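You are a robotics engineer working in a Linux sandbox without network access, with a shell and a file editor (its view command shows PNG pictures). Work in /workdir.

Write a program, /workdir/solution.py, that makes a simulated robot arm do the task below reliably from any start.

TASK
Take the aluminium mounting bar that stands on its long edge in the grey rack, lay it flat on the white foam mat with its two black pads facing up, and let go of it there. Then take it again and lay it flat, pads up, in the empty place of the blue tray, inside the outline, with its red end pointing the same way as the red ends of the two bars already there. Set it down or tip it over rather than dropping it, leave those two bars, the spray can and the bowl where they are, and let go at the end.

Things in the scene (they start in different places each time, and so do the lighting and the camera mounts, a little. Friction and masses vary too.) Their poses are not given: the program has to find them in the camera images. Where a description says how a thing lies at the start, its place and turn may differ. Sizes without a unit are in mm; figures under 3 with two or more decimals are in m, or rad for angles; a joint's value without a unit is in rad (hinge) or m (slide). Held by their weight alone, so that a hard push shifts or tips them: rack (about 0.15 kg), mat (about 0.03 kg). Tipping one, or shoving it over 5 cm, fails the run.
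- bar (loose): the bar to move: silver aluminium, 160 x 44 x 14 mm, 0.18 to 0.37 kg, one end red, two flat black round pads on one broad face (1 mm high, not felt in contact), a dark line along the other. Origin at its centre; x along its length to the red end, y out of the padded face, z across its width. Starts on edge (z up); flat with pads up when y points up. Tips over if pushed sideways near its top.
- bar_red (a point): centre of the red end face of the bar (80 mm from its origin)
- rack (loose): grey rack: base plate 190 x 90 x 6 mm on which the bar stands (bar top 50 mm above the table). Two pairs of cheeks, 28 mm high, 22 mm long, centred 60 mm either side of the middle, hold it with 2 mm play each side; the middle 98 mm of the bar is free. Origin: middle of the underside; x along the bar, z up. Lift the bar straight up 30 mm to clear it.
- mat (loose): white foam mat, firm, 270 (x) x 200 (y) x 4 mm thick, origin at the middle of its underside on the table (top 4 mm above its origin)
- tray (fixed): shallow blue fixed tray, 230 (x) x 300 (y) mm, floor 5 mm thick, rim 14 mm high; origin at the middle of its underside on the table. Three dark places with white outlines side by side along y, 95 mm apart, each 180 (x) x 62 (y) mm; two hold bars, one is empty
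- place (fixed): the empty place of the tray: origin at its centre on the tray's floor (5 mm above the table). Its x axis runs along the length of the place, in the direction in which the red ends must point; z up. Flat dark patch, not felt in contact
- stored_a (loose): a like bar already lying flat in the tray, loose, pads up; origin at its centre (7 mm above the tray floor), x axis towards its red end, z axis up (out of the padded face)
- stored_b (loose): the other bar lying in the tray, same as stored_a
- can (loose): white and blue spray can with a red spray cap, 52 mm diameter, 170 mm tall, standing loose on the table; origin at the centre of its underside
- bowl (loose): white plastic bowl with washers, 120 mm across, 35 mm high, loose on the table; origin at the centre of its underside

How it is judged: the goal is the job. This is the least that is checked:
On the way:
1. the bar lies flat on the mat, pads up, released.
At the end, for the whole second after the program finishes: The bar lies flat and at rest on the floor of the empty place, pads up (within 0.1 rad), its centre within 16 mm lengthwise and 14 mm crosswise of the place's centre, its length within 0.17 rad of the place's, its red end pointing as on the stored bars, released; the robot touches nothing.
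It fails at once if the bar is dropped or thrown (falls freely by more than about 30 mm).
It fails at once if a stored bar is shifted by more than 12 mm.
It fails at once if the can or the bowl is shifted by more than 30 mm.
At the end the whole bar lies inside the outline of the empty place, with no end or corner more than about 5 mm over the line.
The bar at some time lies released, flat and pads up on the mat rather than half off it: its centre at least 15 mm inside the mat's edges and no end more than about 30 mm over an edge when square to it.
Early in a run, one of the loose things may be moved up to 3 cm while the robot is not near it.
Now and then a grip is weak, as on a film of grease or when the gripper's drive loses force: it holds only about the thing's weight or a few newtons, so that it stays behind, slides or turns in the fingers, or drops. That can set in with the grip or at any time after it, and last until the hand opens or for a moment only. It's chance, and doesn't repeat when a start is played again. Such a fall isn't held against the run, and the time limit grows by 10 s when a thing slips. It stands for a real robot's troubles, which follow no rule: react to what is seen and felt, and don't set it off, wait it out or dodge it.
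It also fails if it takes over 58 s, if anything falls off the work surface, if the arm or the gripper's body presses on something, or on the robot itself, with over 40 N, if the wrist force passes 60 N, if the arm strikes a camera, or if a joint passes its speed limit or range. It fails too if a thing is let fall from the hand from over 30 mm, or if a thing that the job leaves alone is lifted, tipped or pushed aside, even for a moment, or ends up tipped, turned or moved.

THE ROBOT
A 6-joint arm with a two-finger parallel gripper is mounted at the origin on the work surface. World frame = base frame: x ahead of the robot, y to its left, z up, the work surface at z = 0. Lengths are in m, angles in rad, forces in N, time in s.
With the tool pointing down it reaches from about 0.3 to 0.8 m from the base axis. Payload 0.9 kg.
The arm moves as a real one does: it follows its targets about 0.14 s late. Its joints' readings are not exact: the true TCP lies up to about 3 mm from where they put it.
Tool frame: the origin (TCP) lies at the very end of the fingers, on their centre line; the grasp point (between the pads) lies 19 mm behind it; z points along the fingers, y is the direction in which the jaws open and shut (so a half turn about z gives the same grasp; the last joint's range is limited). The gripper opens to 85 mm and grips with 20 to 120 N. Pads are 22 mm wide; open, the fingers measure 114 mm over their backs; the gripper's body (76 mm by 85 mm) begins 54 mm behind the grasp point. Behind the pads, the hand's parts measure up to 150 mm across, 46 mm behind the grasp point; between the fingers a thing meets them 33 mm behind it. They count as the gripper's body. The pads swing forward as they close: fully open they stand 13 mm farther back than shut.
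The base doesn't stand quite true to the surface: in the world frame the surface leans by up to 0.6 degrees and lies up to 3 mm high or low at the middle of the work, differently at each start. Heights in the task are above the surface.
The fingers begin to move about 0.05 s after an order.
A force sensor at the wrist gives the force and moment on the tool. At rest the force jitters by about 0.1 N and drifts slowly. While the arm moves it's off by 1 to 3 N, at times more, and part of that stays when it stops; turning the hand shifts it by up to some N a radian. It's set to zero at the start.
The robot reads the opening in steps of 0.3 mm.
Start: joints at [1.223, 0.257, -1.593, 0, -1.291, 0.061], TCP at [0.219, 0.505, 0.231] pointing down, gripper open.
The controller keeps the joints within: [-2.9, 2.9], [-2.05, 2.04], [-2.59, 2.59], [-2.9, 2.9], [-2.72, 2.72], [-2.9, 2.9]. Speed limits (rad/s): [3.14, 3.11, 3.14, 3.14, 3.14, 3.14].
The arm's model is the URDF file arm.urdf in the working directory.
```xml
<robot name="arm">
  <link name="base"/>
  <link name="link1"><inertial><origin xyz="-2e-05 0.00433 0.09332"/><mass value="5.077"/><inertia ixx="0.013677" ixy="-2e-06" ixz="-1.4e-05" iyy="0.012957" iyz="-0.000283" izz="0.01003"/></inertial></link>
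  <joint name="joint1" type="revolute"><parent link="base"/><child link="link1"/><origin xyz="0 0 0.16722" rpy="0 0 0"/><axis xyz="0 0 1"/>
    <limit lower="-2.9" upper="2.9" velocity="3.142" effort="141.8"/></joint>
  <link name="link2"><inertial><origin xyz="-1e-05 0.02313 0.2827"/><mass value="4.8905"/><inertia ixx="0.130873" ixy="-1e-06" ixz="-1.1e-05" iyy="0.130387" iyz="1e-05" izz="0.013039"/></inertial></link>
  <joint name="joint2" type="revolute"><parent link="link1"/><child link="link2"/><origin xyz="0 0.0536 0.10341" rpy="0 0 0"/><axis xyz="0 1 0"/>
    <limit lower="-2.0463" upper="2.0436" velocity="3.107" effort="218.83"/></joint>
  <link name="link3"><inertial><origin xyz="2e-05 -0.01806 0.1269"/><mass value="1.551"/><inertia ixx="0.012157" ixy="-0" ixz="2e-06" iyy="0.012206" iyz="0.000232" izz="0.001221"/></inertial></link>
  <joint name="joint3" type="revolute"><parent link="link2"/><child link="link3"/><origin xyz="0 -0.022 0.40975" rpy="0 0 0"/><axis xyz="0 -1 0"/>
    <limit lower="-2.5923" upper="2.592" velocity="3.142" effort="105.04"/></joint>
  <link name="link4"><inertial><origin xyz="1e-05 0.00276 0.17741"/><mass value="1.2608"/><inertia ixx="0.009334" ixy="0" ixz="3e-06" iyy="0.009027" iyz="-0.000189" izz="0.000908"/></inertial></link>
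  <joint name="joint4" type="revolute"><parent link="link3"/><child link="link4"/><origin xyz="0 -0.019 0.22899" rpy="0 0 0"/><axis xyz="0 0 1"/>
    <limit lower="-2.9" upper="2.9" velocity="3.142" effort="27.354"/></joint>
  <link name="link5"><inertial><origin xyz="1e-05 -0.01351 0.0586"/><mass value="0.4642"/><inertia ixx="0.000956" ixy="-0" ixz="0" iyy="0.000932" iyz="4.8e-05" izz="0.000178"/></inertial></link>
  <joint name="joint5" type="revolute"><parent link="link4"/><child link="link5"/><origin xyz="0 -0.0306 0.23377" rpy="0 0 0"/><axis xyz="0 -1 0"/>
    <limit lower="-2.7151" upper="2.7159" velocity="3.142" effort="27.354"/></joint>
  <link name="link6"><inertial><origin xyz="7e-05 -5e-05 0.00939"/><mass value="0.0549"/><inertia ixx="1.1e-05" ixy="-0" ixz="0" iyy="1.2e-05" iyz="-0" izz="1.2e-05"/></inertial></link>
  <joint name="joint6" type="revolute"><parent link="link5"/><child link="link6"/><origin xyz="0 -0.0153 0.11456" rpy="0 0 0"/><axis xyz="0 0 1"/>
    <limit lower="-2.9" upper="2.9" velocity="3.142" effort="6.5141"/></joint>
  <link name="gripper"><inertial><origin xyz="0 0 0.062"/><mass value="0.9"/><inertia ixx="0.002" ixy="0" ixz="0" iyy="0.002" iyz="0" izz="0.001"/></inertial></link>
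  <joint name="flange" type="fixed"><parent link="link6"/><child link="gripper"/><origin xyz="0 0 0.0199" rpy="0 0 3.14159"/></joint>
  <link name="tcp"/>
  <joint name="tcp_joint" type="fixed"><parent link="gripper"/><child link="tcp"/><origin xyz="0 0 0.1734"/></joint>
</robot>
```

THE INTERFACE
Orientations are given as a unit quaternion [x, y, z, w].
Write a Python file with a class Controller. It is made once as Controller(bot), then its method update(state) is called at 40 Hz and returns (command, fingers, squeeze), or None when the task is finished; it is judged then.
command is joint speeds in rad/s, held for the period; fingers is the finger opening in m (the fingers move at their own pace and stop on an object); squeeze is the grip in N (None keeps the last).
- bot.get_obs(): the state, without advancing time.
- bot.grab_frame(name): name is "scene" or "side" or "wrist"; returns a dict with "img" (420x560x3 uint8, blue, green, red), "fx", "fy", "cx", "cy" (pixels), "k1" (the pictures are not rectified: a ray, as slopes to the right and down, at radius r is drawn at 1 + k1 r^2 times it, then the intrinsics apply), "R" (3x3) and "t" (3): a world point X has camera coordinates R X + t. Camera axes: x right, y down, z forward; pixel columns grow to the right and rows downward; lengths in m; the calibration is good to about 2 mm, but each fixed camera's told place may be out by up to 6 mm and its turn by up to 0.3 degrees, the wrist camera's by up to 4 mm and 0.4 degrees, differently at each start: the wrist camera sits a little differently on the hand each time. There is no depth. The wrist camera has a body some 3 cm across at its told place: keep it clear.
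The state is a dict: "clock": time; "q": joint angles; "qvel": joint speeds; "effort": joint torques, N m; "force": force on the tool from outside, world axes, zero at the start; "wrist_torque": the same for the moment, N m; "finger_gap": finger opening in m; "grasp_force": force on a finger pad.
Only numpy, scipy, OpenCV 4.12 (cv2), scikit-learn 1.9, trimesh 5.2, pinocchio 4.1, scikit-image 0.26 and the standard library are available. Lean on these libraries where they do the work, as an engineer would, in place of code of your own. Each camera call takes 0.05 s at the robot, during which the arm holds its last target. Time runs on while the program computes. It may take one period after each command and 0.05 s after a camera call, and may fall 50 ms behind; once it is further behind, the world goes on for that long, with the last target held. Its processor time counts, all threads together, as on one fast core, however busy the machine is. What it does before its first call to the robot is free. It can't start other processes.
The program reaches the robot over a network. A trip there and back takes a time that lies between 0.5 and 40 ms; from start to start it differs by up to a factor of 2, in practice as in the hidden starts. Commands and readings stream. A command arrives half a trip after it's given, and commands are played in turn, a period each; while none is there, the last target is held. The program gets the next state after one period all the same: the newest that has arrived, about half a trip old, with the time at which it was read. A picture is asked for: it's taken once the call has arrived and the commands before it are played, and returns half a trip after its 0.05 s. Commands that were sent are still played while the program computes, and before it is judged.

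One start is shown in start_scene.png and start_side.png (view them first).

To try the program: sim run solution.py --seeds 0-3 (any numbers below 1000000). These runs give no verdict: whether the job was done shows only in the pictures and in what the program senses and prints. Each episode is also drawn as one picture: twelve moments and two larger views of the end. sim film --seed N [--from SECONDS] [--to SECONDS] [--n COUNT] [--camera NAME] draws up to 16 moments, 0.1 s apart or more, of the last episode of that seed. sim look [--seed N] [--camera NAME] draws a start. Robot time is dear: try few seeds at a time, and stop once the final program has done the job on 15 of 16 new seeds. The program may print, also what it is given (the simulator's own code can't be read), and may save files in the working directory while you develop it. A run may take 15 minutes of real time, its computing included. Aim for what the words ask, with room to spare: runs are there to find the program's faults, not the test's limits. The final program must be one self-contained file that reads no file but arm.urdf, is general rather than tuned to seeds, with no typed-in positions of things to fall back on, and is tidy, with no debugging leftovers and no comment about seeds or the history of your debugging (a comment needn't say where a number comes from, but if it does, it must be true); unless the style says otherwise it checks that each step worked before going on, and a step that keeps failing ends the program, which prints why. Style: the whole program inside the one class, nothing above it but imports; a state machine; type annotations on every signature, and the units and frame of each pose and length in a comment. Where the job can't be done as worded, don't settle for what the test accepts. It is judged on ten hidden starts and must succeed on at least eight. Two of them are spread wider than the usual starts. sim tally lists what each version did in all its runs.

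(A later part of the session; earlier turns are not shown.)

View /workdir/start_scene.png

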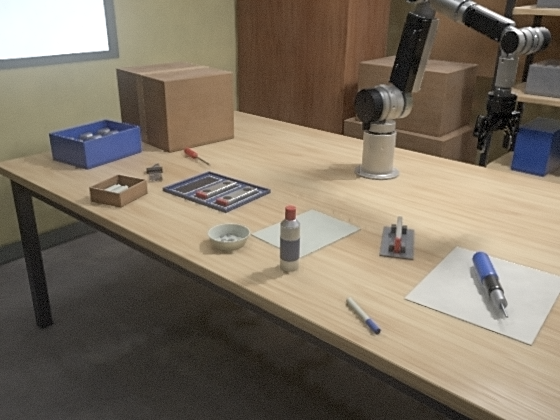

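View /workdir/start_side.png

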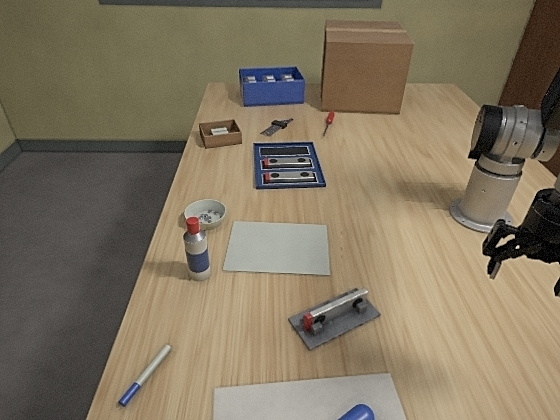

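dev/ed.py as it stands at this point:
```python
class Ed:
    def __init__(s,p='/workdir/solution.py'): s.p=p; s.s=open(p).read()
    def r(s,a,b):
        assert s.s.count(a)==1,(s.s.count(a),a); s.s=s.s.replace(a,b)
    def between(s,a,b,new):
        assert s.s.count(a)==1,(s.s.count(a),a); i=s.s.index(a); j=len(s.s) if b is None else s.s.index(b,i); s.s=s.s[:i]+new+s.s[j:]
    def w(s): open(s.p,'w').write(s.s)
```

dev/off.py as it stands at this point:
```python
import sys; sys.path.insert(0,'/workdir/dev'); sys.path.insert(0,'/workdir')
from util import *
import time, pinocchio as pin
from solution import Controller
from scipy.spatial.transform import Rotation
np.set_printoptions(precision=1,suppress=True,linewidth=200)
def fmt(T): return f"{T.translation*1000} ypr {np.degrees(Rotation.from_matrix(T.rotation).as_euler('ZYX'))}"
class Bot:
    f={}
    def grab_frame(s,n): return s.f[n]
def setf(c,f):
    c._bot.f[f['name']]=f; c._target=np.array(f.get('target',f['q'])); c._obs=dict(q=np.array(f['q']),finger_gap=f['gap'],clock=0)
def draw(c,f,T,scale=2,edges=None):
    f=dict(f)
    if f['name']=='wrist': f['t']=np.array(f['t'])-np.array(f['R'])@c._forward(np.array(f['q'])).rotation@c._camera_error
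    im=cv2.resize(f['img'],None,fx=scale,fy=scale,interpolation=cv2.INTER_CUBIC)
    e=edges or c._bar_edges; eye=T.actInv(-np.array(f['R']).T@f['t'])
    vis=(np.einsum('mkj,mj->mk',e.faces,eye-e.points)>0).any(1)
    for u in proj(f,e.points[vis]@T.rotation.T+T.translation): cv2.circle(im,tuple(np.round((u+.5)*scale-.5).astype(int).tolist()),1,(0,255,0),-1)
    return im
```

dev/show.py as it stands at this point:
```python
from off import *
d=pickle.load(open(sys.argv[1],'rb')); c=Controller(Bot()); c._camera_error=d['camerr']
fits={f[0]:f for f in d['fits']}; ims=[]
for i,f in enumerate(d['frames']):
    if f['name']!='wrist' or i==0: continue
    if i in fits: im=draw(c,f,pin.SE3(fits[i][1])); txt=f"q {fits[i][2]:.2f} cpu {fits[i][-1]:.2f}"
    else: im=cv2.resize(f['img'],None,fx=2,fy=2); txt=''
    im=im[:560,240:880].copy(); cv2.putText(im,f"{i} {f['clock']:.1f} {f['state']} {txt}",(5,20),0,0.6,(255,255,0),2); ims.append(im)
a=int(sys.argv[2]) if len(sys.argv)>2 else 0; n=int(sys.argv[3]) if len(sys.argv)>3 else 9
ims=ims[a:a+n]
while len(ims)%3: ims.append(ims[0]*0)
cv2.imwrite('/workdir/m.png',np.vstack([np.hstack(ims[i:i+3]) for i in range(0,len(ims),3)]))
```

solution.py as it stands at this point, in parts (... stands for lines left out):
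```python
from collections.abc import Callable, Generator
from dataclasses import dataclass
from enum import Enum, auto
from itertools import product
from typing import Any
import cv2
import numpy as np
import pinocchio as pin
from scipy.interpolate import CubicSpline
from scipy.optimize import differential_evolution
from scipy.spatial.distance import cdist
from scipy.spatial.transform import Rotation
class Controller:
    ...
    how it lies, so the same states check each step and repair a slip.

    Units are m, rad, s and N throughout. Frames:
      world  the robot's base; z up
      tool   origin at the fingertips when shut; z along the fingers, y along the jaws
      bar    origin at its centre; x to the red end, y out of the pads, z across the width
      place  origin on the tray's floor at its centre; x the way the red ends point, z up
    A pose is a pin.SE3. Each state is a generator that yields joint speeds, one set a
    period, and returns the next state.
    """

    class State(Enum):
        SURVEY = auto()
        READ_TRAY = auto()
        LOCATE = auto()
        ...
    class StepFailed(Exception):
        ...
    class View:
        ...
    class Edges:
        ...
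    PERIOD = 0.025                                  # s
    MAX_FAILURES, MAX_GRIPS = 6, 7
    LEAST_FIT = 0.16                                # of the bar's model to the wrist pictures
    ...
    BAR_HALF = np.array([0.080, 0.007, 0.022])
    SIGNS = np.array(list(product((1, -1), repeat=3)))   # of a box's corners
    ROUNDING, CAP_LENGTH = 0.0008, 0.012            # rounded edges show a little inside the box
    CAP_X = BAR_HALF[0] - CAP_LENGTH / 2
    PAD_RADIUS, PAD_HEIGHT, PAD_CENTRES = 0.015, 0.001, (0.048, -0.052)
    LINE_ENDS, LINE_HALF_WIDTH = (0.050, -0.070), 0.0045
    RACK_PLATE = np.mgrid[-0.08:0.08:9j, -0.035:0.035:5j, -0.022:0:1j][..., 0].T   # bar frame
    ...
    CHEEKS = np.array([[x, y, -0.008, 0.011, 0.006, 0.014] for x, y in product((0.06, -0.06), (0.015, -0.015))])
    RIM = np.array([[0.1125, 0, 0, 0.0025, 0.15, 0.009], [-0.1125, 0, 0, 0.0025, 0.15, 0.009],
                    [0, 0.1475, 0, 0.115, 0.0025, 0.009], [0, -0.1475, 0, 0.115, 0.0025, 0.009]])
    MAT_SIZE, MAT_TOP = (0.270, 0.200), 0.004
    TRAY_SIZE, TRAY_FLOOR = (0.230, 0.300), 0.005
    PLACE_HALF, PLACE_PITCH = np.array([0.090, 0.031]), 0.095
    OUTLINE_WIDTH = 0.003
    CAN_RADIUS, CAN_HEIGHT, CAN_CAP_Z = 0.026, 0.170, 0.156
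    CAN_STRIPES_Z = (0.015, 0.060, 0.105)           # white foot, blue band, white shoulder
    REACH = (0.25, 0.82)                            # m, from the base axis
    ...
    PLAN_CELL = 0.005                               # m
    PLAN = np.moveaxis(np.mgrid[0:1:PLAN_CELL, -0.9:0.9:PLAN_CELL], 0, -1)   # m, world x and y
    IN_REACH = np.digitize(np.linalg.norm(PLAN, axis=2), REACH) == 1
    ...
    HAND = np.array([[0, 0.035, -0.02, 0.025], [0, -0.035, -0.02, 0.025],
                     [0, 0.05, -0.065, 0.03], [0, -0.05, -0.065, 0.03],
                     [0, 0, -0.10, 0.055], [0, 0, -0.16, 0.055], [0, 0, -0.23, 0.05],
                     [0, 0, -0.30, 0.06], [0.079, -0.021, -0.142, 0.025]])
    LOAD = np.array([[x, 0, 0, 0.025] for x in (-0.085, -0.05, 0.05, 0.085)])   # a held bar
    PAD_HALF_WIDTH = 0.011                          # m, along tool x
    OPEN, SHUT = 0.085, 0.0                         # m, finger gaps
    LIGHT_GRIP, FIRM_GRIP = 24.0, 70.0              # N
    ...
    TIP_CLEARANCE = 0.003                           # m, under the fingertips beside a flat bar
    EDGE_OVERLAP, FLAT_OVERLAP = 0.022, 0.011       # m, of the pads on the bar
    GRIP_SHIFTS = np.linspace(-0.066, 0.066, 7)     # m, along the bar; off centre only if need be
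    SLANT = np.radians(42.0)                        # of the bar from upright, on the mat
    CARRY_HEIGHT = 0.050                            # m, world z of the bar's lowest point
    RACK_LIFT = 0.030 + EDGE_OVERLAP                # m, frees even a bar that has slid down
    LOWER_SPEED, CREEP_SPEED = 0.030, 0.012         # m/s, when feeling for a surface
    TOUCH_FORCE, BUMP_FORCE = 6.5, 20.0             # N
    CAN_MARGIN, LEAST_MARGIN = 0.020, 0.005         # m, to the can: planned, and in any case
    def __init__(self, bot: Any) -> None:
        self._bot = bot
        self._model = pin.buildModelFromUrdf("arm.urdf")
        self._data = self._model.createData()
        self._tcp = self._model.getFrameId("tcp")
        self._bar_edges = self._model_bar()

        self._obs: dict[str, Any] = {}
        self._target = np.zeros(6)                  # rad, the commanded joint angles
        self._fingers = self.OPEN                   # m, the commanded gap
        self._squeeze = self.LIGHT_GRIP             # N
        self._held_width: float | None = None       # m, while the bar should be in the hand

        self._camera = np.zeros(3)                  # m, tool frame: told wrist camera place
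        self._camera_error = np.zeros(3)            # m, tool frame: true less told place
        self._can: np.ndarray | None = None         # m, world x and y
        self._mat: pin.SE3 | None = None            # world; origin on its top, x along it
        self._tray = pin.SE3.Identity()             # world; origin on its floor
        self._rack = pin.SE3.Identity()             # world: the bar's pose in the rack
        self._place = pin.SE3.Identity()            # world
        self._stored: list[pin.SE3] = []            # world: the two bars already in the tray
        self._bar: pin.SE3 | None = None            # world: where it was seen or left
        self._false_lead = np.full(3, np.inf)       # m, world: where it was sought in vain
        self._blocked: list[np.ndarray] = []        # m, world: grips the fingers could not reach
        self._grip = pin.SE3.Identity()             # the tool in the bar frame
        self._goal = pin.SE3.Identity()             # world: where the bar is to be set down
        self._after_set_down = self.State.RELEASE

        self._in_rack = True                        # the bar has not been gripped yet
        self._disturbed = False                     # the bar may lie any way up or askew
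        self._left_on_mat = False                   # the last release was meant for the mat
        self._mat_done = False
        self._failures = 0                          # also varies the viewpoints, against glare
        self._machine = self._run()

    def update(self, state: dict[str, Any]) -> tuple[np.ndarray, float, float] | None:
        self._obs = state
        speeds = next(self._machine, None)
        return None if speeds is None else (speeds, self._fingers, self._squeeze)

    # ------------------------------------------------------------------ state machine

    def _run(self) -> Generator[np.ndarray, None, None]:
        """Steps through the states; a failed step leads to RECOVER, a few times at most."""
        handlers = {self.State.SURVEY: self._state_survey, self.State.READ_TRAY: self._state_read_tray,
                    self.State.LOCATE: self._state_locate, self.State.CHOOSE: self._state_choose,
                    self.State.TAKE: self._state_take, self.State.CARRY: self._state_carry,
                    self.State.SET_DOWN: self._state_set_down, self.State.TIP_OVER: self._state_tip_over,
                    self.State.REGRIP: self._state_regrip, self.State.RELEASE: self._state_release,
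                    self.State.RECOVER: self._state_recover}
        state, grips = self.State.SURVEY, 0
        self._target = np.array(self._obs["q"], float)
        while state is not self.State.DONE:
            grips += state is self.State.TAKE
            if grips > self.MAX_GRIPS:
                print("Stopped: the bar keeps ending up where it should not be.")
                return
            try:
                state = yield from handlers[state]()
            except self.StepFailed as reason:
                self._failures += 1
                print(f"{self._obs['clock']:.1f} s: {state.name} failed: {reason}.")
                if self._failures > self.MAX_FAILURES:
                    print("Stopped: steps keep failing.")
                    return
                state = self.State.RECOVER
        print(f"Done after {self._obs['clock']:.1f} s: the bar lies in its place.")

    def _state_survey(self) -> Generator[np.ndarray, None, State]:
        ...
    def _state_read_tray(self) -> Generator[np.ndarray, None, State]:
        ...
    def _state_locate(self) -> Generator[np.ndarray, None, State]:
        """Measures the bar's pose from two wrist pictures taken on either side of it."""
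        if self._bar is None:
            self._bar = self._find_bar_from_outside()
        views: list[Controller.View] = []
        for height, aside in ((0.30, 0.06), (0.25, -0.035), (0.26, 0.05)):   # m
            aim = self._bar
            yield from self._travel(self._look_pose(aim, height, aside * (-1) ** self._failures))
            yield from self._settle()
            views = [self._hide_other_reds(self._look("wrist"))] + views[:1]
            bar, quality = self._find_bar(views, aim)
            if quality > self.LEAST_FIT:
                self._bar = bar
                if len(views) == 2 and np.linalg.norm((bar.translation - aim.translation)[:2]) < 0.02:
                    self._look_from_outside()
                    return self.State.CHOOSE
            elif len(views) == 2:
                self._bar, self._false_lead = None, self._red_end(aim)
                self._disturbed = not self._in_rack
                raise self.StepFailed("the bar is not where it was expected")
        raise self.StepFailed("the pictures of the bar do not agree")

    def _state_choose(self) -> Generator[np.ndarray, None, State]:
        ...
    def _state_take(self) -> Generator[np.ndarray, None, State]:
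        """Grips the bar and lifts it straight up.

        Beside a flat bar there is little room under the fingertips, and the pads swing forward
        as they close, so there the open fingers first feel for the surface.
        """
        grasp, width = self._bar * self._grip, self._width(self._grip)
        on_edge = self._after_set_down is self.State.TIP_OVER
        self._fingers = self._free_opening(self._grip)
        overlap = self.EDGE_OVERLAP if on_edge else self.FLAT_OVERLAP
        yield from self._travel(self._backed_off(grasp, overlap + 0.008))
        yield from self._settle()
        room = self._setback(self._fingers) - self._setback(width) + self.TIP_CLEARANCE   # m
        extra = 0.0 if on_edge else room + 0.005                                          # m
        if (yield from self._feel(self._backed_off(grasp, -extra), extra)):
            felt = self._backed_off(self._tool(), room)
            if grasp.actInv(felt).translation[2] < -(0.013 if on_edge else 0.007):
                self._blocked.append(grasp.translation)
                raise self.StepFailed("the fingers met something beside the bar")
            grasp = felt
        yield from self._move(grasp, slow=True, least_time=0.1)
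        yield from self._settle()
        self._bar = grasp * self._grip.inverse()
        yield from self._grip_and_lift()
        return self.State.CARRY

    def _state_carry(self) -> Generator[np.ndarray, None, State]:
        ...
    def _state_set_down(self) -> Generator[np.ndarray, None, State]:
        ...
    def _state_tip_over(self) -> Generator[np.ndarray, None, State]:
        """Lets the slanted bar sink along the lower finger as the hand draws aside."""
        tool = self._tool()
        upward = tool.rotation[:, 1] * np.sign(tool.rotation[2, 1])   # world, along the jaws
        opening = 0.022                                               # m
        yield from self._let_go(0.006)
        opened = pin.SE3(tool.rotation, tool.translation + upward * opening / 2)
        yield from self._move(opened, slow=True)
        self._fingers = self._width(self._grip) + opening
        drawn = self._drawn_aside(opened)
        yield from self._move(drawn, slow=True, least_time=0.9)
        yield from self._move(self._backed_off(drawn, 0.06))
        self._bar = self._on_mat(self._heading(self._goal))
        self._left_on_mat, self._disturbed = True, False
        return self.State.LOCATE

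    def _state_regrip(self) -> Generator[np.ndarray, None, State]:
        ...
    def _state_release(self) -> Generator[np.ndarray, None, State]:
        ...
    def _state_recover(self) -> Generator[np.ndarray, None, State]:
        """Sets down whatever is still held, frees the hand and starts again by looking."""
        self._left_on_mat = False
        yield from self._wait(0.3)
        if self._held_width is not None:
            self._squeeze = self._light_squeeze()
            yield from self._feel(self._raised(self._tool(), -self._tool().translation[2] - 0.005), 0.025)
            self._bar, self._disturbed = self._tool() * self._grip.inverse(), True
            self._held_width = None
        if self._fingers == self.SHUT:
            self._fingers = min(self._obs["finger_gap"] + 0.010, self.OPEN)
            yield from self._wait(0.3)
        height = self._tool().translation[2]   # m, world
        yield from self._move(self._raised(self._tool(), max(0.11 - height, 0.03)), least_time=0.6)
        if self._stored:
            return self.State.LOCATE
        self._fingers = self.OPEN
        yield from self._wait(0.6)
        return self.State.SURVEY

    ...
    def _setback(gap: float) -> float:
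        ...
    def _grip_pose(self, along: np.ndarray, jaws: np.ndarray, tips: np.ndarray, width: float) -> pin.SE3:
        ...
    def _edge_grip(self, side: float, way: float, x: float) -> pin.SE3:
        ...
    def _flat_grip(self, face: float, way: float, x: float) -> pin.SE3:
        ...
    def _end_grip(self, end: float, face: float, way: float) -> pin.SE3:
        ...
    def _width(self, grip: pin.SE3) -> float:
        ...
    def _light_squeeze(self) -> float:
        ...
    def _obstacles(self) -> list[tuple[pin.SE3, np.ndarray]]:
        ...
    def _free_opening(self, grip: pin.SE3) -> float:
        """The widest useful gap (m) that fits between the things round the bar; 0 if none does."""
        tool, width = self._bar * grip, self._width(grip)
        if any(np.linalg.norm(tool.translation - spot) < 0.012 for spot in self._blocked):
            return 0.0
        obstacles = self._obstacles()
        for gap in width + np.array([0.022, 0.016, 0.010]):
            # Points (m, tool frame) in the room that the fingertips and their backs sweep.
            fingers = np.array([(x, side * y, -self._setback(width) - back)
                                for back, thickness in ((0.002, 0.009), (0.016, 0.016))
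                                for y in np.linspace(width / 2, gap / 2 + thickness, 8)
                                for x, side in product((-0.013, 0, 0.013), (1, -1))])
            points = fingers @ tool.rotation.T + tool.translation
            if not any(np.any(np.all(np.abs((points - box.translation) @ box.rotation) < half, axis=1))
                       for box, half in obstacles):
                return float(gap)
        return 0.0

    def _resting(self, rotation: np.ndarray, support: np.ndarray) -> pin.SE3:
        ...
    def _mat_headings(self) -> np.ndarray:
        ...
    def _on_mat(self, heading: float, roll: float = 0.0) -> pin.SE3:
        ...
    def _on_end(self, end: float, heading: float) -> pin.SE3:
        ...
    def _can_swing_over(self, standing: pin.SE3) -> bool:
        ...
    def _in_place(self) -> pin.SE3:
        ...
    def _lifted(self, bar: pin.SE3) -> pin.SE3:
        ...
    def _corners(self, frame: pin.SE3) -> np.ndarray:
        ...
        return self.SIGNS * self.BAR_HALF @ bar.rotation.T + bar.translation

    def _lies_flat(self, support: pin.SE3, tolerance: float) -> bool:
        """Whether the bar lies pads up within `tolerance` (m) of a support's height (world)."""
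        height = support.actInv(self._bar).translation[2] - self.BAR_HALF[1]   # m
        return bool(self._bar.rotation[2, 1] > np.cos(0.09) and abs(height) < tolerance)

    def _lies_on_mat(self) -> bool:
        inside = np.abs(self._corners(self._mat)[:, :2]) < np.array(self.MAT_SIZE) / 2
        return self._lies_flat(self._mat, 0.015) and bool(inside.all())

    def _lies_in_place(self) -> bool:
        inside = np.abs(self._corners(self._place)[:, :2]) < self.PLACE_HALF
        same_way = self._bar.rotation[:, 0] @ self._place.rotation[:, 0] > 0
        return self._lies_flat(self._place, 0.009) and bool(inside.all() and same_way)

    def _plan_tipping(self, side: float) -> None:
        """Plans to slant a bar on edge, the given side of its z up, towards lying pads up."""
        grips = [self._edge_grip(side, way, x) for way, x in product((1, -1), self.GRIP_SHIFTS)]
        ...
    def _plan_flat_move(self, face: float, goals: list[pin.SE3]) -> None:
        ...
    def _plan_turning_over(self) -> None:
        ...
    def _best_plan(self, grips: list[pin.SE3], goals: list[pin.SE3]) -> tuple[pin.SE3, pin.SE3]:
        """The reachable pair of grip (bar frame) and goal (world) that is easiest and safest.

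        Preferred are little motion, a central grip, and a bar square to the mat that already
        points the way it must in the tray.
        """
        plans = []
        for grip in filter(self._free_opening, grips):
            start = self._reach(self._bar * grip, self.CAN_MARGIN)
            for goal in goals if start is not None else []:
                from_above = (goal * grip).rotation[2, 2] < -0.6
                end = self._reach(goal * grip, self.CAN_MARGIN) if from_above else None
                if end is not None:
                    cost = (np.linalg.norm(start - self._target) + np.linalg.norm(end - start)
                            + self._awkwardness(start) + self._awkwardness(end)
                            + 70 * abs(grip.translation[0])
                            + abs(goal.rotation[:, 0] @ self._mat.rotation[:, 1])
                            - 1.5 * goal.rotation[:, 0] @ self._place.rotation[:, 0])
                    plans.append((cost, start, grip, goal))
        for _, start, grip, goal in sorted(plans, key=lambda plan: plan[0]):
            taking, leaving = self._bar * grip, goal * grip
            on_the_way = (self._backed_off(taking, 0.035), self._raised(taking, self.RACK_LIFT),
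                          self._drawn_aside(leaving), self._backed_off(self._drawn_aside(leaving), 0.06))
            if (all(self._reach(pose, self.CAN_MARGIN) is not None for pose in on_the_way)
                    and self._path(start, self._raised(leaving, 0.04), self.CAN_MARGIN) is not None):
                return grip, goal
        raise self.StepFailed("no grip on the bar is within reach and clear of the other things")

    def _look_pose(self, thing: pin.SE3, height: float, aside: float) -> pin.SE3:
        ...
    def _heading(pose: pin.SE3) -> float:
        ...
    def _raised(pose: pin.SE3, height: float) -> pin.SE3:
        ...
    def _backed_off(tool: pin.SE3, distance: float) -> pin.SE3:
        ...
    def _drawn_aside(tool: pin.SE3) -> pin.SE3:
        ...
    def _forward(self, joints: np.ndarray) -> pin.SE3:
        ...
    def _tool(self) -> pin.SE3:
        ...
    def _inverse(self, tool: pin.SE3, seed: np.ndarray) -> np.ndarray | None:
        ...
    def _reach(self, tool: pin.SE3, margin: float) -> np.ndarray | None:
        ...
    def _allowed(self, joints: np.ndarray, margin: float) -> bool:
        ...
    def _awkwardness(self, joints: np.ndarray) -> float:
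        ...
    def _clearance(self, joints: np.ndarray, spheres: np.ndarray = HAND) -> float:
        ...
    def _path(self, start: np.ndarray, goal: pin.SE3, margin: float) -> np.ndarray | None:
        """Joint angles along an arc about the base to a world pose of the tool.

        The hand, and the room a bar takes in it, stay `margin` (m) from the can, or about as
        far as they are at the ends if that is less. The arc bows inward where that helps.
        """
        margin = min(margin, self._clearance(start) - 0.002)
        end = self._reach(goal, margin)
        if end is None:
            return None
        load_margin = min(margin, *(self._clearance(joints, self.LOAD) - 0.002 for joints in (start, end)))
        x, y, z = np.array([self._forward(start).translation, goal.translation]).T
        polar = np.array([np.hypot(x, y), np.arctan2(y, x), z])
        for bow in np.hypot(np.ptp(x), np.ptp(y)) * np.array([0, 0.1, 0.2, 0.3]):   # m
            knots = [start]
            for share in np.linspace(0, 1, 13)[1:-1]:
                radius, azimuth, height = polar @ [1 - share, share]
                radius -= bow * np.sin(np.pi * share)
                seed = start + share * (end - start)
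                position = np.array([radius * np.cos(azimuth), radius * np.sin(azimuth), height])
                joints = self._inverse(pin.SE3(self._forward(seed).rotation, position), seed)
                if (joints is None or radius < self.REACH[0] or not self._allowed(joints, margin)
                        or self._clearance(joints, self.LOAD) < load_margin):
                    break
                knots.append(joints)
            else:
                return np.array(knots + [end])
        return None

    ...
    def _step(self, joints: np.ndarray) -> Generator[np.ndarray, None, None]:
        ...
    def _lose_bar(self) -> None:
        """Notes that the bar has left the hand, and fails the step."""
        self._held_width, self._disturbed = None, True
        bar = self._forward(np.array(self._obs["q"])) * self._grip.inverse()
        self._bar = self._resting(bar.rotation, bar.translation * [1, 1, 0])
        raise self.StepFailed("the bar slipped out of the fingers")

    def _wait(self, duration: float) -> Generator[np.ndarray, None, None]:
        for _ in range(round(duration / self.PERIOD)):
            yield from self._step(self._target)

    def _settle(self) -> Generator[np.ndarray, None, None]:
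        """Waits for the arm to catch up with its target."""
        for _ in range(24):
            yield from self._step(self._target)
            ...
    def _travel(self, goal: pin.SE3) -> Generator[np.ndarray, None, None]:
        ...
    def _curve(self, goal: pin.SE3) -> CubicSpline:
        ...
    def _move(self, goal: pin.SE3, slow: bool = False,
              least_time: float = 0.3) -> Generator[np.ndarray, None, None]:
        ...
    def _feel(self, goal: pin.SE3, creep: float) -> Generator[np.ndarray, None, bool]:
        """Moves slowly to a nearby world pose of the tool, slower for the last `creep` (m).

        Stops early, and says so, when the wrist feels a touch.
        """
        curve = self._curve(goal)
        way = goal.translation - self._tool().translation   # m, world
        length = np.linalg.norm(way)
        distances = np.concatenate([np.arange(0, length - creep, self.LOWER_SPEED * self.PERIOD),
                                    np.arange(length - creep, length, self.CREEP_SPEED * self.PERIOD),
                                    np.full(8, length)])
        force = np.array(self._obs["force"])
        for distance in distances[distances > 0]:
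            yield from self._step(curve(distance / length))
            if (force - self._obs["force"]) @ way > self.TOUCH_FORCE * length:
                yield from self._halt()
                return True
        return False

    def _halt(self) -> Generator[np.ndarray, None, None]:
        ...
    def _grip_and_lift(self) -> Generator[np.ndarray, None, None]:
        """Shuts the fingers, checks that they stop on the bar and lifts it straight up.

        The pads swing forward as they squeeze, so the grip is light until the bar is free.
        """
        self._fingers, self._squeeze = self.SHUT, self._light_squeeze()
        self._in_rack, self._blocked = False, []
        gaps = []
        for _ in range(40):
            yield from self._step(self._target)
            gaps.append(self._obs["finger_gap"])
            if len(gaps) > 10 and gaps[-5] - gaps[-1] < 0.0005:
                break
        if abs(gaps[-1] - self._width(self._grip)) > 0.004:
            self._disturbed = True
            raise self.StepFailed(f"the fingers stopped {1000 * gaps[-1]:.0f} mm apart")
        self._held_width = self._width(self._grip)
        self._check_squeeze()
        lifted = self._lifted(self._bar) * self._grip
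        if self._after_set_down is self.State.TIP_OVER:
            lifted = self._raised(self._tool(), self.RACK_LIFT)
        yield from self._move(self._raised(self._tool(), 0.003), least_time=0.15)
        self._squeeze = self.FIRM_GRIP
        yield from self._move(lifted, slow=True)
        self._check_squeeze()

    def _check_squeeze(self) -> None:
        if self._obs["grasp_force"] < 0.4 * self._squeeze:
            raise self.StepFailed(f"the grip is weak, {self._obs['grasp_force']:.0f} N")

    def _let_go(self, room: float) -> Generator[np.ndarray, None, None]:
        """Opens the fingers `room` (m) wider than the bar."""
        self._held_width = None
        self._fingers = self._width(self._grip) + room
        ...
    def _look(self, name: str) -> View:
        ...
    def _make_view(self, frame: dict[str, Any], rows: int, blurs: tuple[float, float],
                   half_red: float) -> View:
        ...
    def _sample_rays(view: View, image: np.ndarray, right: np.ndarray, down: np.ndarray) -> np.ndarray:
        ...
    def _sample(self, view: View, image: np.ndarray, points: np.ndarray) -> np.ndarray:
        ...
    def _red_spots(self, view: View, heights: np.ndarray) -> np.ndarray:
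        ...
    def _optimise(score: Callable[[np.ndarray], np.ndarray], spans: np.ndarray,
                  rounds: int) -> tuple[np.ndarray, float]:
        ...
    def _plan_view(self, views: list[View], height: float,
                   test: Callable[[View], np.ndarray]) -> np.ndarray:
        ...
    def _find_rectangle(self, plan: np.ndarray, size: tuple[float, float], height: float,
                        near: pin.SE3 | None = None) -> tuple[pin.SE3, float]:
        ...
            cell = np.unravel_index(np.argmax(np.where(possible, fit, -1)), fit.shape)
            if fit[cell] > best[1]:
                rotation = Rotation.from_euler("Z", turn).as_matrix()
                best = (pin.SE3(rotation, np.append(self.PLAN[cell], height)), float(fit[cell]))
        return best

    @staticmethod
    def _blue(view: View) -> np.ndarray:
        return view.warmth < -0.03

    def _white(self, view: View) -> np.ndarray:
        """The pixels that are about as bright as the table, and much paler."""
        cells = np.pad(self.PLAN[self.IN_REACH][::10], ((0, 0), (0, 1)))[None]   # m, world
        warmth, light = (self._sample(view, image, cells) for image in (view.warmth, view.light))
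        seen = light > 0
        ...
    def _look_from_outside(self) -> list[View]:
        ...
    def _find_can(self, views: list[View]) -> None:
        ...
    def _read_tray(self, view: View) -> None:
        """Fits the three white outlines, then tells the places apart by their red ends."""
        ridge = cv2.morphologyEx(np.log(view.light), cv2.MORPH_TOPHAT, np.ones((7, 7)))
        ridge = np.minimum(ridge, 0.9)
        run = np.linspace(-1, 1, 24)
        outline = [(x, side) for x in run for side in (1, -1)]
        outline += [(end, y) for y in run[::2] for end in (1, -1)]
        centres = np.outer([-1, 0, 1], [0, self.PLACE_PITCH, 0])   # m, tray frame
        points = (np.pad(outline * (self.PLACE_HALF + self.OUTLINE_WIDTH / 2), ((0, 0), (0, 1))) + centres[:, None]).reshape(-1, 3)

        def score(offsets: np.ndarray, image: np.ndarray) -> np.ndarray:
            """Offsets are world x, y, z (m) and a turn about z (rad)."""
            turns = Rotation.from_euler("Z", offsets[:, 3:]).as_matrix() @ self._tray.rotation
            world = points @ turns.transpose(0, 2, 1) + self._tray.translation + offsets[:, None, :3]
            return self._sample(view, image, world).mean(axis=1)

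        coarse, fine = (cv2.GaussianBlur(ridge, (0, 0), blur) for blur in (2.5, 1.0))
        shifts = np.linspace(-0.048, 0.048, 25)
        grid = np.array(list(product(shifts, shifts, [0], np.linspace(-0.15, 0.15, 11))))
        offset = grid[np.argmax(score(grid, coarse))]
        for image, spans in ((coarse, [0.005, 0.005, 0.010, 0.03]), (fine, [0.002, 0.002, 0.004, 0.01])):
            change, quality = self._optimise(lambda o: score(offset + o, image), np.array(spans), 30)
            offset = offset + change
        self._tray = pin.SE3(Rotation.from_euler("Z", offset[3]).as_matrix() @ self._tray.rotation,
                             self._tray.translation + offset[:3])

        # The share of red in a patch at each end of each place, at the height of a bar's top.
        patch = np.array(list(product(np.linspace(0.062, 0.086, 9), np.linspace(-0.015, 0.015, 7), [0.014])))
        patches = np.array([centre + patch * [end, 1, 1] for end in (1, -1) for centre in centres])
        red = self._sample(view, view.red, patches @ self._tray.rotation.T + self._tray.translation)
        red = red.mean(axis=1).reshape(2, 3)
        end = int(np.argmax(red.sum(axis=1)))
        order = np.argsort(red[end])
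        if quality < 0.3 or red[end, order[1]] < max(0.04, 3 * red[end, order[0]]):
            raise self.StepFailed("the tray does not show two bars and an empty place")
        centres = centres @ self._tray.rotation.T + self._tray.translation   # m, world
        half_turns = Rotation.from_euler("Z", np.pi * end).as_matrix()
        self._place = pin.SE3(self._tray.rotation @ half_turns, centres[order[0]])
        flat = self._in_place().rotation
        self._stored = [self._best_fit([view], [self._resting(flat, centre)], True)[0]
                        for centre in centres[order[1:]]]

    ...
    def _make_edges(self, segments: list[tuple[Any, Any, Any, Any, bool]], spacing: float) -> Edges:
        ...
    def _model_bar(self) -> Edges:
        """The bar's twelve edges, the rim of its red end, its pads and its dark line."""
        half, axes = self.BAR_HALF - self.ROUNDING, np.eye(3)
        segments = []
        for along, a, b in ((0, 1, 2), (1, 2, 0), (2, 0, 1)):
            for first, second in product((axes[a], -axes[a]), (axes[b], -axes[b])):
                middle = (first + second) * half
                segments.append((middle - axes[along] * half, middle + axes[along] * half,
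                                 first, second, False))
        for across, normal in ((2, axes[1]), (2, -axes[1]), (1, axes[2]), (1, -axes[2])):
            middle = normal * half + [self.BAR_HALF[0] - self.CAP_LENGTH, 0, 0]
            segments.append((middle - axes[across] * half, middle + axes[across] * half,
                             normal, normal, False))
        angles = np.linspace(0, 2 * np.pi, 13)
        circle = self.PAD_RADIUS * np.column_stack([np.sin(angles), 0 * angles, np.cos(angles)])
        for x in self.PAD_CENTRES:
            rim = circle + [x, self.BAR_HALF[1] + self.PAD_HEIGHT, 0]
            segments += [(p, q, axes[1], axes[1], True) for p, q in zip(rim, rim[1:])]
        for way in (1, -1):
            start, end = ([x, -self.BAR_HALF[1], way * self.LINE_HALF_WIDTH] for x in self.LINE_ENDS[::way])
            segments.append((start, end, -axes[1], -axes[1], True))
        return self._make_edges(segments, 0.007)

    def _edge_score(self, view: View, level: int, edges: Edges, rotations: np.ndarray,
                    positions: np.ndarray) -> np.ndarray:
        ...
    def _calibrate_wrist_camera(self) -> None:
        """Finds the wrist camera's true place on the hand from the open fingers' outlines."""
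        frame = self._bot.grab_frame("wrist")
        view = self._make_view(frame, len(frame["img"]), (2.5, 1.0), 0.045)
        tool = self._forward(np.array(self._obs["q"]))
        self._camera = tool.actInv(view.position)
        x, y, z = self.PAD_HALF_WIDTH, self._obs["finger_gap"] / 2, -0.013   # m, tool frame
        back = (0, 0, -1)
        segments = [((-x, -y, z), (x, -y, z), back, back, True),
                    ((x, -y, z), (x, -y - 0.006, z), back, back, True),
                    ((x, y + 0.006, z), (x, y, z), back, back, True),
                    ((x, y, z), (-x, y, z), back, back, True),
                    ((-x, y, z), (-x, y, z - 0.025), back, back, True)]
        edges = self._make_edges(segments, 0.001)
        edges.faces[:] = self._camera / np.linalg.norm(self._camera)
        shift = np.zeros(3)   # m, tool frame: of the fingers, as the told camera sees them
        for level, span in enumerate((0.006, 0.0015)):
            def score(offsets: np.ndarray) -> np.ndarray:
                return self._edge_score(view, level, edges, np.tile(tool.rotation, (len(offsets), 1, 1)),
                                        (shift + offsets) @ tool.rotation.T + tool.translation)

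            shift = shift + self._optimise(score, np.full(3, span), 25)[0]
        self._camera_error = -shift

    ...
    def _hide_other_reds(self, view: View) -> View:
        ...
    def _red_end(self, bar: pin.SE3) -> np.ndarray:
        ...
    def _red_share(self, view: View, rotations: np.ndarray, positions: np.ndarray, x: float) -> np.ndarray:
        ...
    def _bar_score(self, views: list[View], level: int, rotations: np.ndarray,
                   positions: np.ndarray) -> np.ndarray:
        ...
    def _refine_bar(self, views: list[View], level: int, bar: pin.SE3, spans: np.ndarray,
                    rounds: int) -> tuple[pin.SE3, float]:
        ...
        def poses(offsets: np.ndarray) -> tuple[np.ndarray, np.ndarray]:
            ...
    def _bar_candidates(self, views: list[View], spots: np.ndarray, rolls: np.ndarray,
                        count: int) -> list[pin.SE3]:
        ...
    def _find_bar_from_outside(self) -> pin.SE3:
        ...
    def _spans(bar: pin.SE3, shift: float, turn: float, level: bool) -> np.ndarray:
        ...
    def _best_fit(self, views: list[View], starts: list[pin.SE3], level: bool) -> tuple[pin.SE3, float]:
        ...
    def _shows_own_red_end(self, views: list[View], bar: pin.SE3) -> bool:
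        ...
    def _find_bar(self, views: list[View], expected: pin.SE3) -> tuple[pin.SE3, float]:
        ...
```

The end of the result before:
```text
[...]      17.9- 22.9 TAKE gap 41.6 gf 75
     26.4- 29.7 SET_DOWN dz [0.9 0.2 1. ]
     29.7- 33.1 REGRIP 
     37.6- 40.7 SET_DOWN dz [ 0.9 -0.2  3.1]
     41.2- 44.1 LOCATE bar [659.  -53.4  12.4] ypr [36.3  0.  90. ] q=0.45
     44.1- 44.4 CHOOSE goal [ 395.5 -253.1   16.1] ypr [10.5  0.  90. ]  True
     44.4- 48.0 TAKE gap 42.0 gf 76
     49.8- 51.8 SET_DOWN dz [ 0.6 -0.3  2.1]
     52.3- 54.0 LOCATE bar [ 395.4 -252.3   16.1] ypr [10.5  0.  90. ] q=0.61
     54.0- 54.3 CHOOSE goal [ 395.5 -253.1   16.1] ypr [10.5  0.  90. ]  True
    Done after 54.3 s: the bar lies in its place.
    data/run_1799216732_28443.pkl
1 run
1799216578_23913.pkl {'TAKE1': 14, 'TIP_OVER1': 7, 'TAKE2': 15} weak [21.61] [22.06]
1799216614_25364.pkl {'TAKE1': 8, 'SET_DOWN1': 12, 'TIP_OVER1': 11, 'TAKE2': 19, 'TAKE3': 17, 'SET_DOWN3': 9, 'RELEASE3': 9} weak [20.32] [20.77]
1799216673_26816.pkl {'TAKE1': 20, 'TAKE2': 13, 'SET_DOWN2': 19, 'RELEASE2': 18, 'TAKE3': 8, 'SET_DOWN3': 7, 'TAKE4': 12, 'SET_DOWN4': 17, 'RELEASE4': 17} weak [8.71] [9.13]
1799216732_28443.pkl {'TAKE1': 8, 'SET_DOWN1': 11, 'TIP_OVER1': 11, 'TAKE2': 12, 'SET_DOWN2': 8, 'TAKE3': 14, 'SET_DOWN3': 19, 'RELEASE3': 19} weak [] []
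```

```bash
cd /workdir; cat > dev/e16.py <<'E'
from ed import *
e=Ed()
e.r("np.linspace(-0.066, 0.066, 7)","np.linspace(-0.066, 0.066, 9)")
e.r("if self._path(self._target, goal, self.CAN_MARGIN) is None:","if self._path(self._target, goal, 0.6 * self.CAN_MARGIN) is None:")
e.w()
E
python dev/e16.py; OMP_NUM_THREADS=1 python dev/mock.py rack rev up 2>&1 | cut -c1-230
cat > dev/stored.py <<'E'
from off import *
for p in sorted(glob.glob(sys.argv[1])):
    d=pickle.load(open(p,'rb')); c=Controller(Bot()); c._camera_error=d['camerr']; ft=d['fits'][-1]; v=[]
    for i in (0,1): setf(c,d['frames'][ft[0]-i]); v.append(c._look('wrist'))
    print(p[-20:],[fmt(s.actInv(c._best_fit(v,[s],True)[0])) for s in d['stored']])
E
python dev/stored.py 'data/run_*'; python dev/show.py data/run_1799216578_23913.pkl 5 6
```

View /workdir/m.png

```text
rack 150 skip 0 tmax 31.8 vmax 2.20 clmin 0.016
rev 149 skip 0 tmax 32.9 vmax 2.20 clmin 0.019
   3.1 s: CHOOSE failed: no grip on the bar is within reach and clear of the other things. | Stopped: steps keep failing. | seed 120 mat [694.2  93.4] can [645.2 253.2] bar [436.5 258.5  28. ] ypr [-130.    0.    0.] place [ 536.5
up 150 skip 0 tmax 28.5 vmax 2.20 clmin 0.018
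1799216578_23913.pkl ['[-0.9  1.8  1.2] ypr [-0.   0.5 -0. ]', '[-2.1 -0.9 -1. ] ypr [0.  0.1 0. ]']
1799216614_25364.pkl ['[-0.8 -0.4  0.3] ypr [-0.  -0.2  0. ]', '[-0.9  0.4  0.8] ypr [-0.   0.2 -0. ]']
1799216673_26816.pkl ['[ 2.3 -1.4 -0.7] ypr [ 0.  -0.2 -0. ]', '[ 1.8 -0.3 -0.3] ypr [-0.  -0.1 -0. ]']
1799216732_28443.pkl ['[0.6 1.2 1.2] ypr [-0.   0.2  0. ]', '[ 0.8  1.7 -0.7] ypr [-0.   0.1  0. ]']
```

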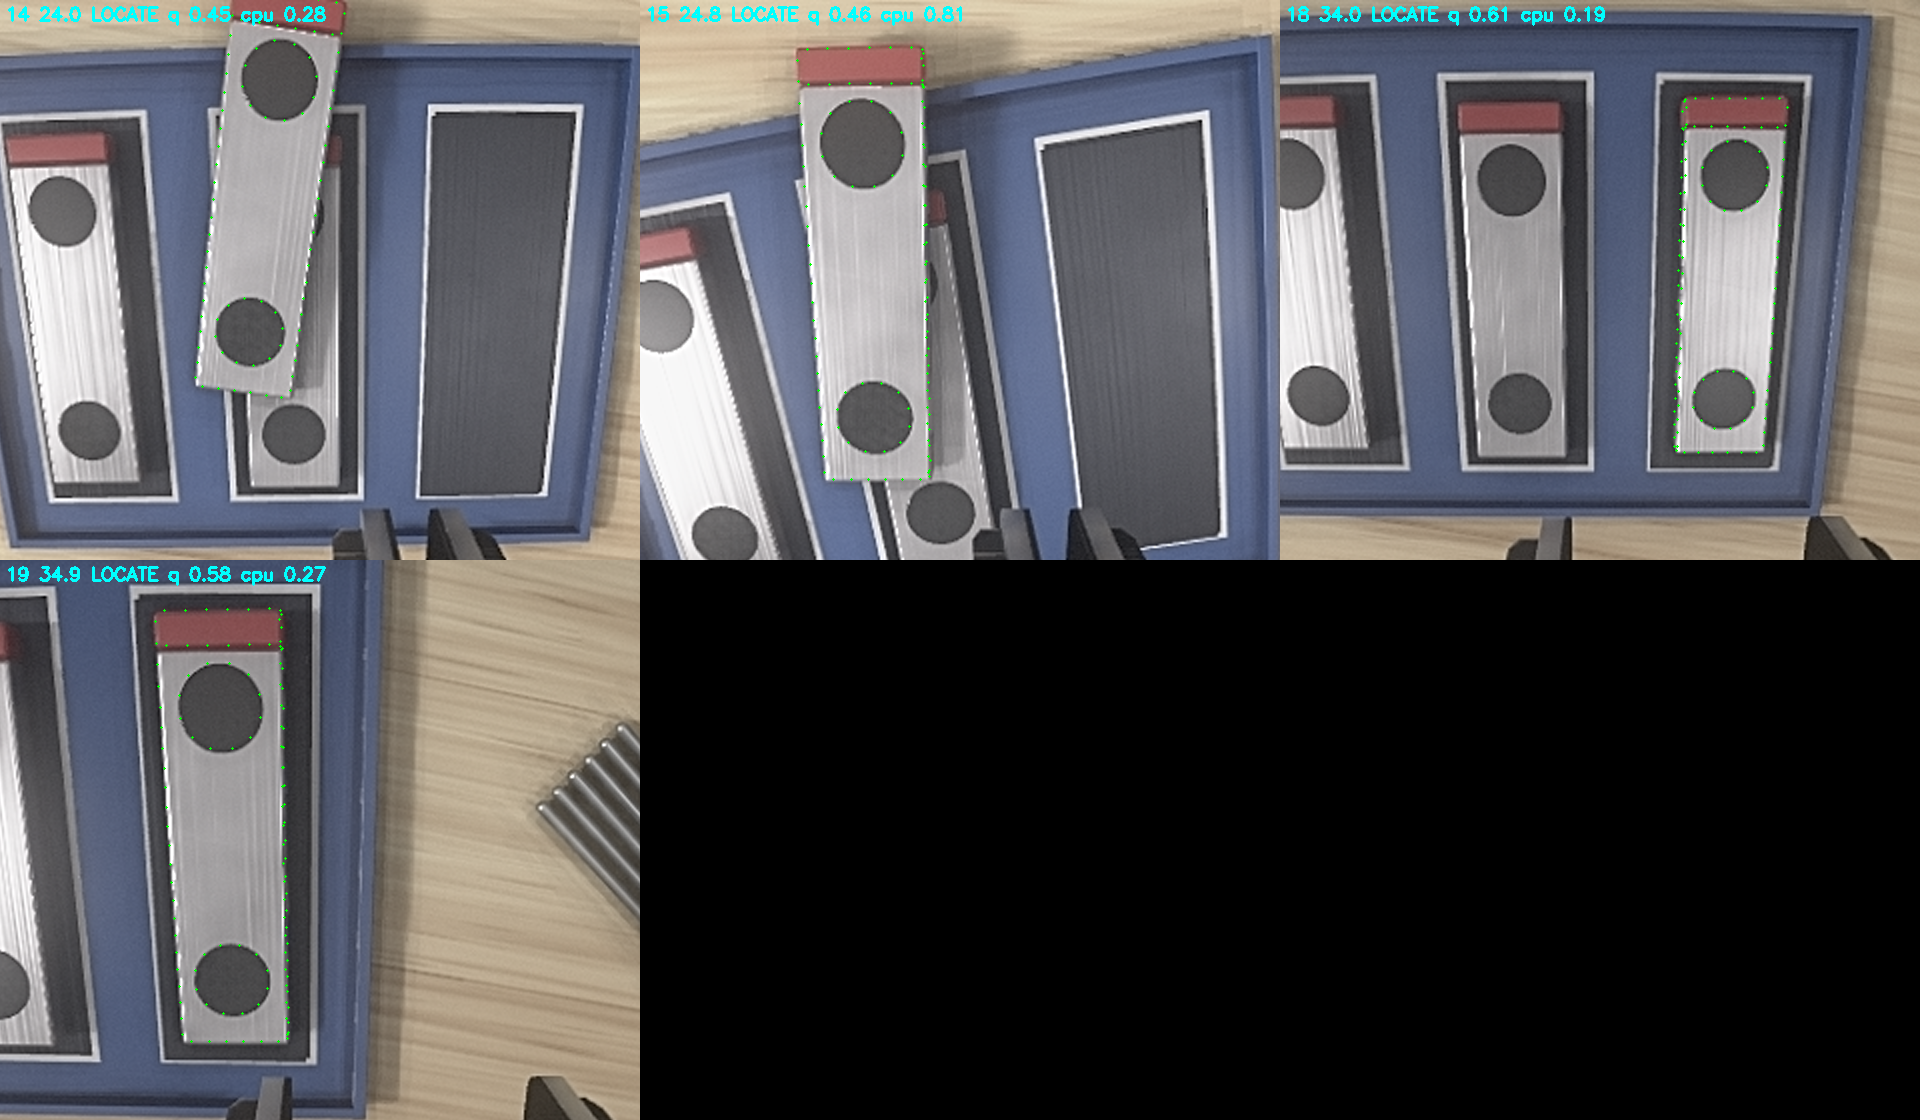

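```bash
cd /workdir; cat > dev/e17.py <<'E'
from ed import *
e=Ed()
e.between("        back = (0, 0, -1)\n","        shift = np.zeros(3)",'''        outline = [((-x, -y, z), (x, -y, z)), ((x, -y, z), (x, -y - 0.006, z)),
                   ((x, y + 0.006, z), (x, y, z)), ((x, y, z), (-x, y, z)), ((-x, y, z), (-x, y, z - 0.025))]
        facing = self._camera / np.linalg.norm(self._camera)
        edges = self._make_edges([(start, end, facing, facing, True) for start, end in outline], 0.001)
''')
e.r('''        print(f"Done after {self._obs['clock']:.1f} s: the bar lies in its place.")''','''        along, across, _ = 1000 * self._place.actInv(self._bar.translation)   # mm, place frame
        print(f"Done: the bar lies in its place, {along:.1f} mm along and {across:.1f} mm across from the centre.")''')
e.r('''    def _wait(self, duration: float) -> Generator[np.ndarray, None, None]:
''','''    def _wait(self, duration: float) -> Generator[np.ndarray, None, None]:
        """Holds the target for `duration` (s)."""
''')
e.r('''    def _check_squeeze(self) -> None:
''','''    def _check_squeeze(self) -> None:
        """Fails the step if the pads press far less than they were told to."""
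''')
e.r('''    def _lies_on_mat(self) -> bool:
''','''    def _lies_on_mat(self) -> bool:
        """Whether the bar lies flat, pads up and wholly on the mat."""
''')
e.r('''    def _lies_in_place(self) -> bool:
''','''    def _lies_in_place(self) -> bool:
        """Whether the bar lies flat, pads up, the right way round and wholly inside the outline."""
''')
e.r('''    def _blue(view: View) -> np.ndarray:
''','''    def _blue(view: View) -> np.ndarray:
        """The pixels that are bluer than grey."""
''')
e.r('''    def update(self, state: dict[str, Any]) -> tuple[np.ndarray, float, float] | None:
''','''    def update(self, state: dict[str, Any]) -> tuple[np.ndarray, float, float] | None:
        """Joint speeds (rad/s), finger gap (m) and squeeze (N) for one period; None at the end."""
''')
e.r('''    A pose is a pin.SE3. Each state''','''    A pose is a pin.SE3. A grip is the tool's pose in the bar frame; `way`, +1 or -1, picks
    one of the two that differ by a half turn of the hand. Each state''')
e.r('''Each state is a generator that yields joint speeds, one set a
    period, and returns the next state.''','''Each state is a generator that
    yields joint speeds, one set a period, and returns the next state.''')
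e.r("grasp, width = self._bar * self._grip, self._width(self._grip)\n","grasp, width = self._bar * self._grip, self._width(self._grip)   # world; m\n")
e.r("overlap = self.EDGE_OVERLAP if on_edge else self.FLAT_OVERLAP\n","overlap = self.EDGE_OVERLAP if on_edge else self.FLAT_OVERLAP    # m\n")
e.r("felt = self._backed_off(self._tool(), room)\n","felt = self._backed_off(self._tool(), room)   # world\n")
e.r("""        tool = self._tool()
        upward""","""        tool = self._tool()                                           # world
        upward""")
e.r("opened = pin.SE3(tool.rotation, tool.translation + upward * opening / 2)\n","opened = pin.SE3(tool.rotation, tool.translation + upward * opening / 2)   # world\n")
e.r("drawn = self._drawn_aside(opened)\n","drawn = self._drawn_aside(opened)                             # world\n")
e.r("            aim = self._bar\n","            aim = self._bar   # world\n")
e.r("taking, leaving = self._bar * grip, goal * grip\n","taking, leaving = self._bar * grip, goal * grip   # world poses of the tool\n")
e.r("tool, width = self._bar * grip, self._width(grip)\n","tool, width = self._bar * grip, self._width(grip)   # world; m\n")
e.r("lifted = self._lifted(self._bar) * self._grip\n","lifted = self._lifted(self._bar) * self._grip   # world\n")
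e.r("        gaps = []\n","        gaps = []   # m\n")
e.r("        bar = self._forward(np.array(self._obs[\"q\"])) * self._grip.inverse()\n","        bar = self._forward(np.array(self._obs[\"q\"])) * self._grip.inverse()   # world\n")
e.r("        tool = self._forward(np.array(self._obs[\"q\"]))\n","        tool = self._forward(np.array(self._obs[\"q\"]))   # world\n")
e.r("shifts = np.linspace(-0.048, 0.048, 25)\n","shifts = np.linspace(-0.048, 0.048, 25)   # m\n")
e.r("        # The share of red in a patch at each end of each place, at the height of a bar's top.","        # The share of red in patches (m, tray frame) where a bar's cap would be in each place.")
e.r("        half, axes = self.BAR_HALF - self.ROUNDING, np.eye(3)\n","        half, axes = self.BAR_HALF - self.ROUNDING, np.eye(3)   # m, bar frame\n")
e.r("        polar = np.array([np.hypot(x, y), np.arctan2(y, x), z])\n","        polar = np.array([np.hypot(x, y), np.arctan2(y, x), z])   # m, rad, m; world\n")
e.r("        length = np.linalg.norm(way)\n","        length = np.linalg.norm(way)                        # m\n")
e.r('''        """Sets down whatever''','''        """Sets down whatever''')
e.r("        self._left_on_mat = False                   # the last release was meant for the mat\n        self._mat_done = False\n","        self._left_on_mat = False                   # the last release was meant for the mat\n        self._mat_done = False                      # it has been seen lying there, pads up\n")
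e.w()
E
python dev/e17.py; python - <<'E'
import ast
t=ast.parse(open('/workdir/solution.py').read())
print([type(n).__name__ for n in t.body])
for n in ast.walk(t):
    if isinstance(n,ast.FunctionDef):
        if n.returns is None or any(a.annotation is None and a.arg!='self' for a in n.args.args): print('unannotated',n.name)
src=open('/workdir/solution.py').read()
import re
for name in set(re.findall(r'def (_\w+)',src))|set(re.findall(r'\b([A-Z][A-Z_]{3,})\b',src)):
    if len(re.findall(r'\b'+name+r'\b',src))<2: print('unused',name)
print(max(map(len,src.splitlines())),len(src.splitlines()))
E
sim run solution.py --seeds 100-107
```

```text
['ImportFrom', 'ImportFrom', 'ImportFrom', 'ImportFrom', 'ImportFrom', 'Import', 'Import', 'Import', 'ImportFrom', 'ImportFrom', 'ImportFrom', 'ImportFrom', 'ClassDef']
unused INTER_LINEAR
unused CC_STAT_AREA
unused __init__
unused MORPH_TOPHAT
unused MORPH_CLOSE
131 1180
seed 100: ran (20.8 s, 1.82 s of it while the program computed)
  peaks (forces smoothed over 0.04 s; joint_speed as a share of its limit): {'wrist_N': 2.57, 'joint_speed': 0.69}
  printed:
    2.1 s: READ_TRAY failed: the tray does not show two bars and an empty place.
    5.0 s: READ_TRAY failed: the tray does not show two bars and an empty place.
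    7.9 s: READ_TRAY failed: the tray does not show two bars and an empty place.
    10.7 s: READ_TRAY failed: the tray does not show two bars and an empty place.
    13.6 s: READ_TRAY failed: the tray does not show two bars and an empty place.
    16.5 s: READ_TRAY failed: the tray does not show two bars and an empty place.
    19.3 s: READ_TRAY failed: the tray does not show two bars and an empty place.
    Stopped: steps keep failing.
seed 101: ran (28.0 s, 1.0 s of it while the program computed)
  peaks (forces smoothed over 0.04 s; joint_speed as a share of its limit): {'wrist_N': 23.19, 'joint_speed': 0.69}
  printed:
    Done: the bar lies in its place, 1.1 mm along and 0.7 mm across from the centre.
seed 102: ran (28.06 s, 0.97 s of it while the program computed)
  peaks (forces smoothed over 0.04 s; joint_speed as a share of its limit): {'wrist_N': 19.0, 'joint_speed': 0.69}
  printed:
    Done: the bar lies in its place, -0.0 mm along and -0.0 mm across from the centre.
seed 103: ran (28.33 s, 1.23 s of it while the program computed)
  peaks (forces smoothed over 0.04 s; joint_speed as a share of its limit): {'wrist_N': 19.83, 'joint_speed': 0.64}
  printed:
    Done: the bar lies in its place, 0.4 mm along and 0.5 mm across from the centre.
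seed 104: ran (27.05 s, 1.17 s of it while the program computed)
  peaks (forces smoothed over 0.04 s; joint_speed as a share of its limit): {'wrist_N': 18.45, 'joint_speed': 0.69}
  printed:
    Done: the bar lies in its place, -0.5 mm along and 0.0 mm across from the centre.
seed 105: ran (20.4 s, 1.93 s of it while the program computed)
  peaks (forces smoothed over 0.04 s; joint_speed as a share of its limit): {'wrist_N': 2.56, 'joint_speed': 0.68}
  printed:
    2.0 s: READ_TRAY failed: the tray does not show two bars and an empty place.
    4.8 s: READ_TRAY failed: the tray does not show two bars and an empty place.
    7.6 s: READ_TRAY failed: the tray does not show two bars and an empty place.
    10.4 s: READ_TRAY failed: the tray does not show two bars and an empty place.
    13.2 s: READ_TRAY failed: the tray does not show two bars and an empty place.
    16.1 s: READ_TRAY failed: the tray does not show two bars and an empty place.
    18.9 s: READ_TRAY failed: the tray does not show two bars and an empty place.
    Stopped: steps keep failing.
seed 106: ran (27.13 s, 1.02 s of it while the program computed)
  peaks (forces smoothed over 0.04 s; joint_speed as a share of its limit): {'wrist_N': 14.81, 'joint_speed': 0.67}
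  printed:
    Done: the bar lies in its place, -0.6 mm along and 1.3 mm across from the centre.
seed 107: ran (28.2 s, 0.89 s of it while the program computed)
  peaks (forces smoothed over 0.04 s; joint_speed as a share of its limit): {'wrist_N': 19.34, 'joint_speed': 0.69}
  printed:
    Done: the bar lies in its place, -1.1 mm along and 1.1 mm across from the centre.
seed 100 drawn, picture: /workdir/pics/film_47_100.png
seed 101 drawn, picture: /workdir/pics/film_47_101.png
seed 102 drawn, picture: /workdir/pics/film_47_102.png
seed 103 drawn, picture: /workdir/pics/film_47_103.png
seed 104 drawn, picture: /workdir/pics/film_47_104.png
seed 105 drawn, picture: /workdir/pics/film_47_105.png
seed 106 drawn, picture: /workdir/pics/film_47_106.png
seed 107 drawn, picture: /workdir/pics/film_47_107.png
8 run
```

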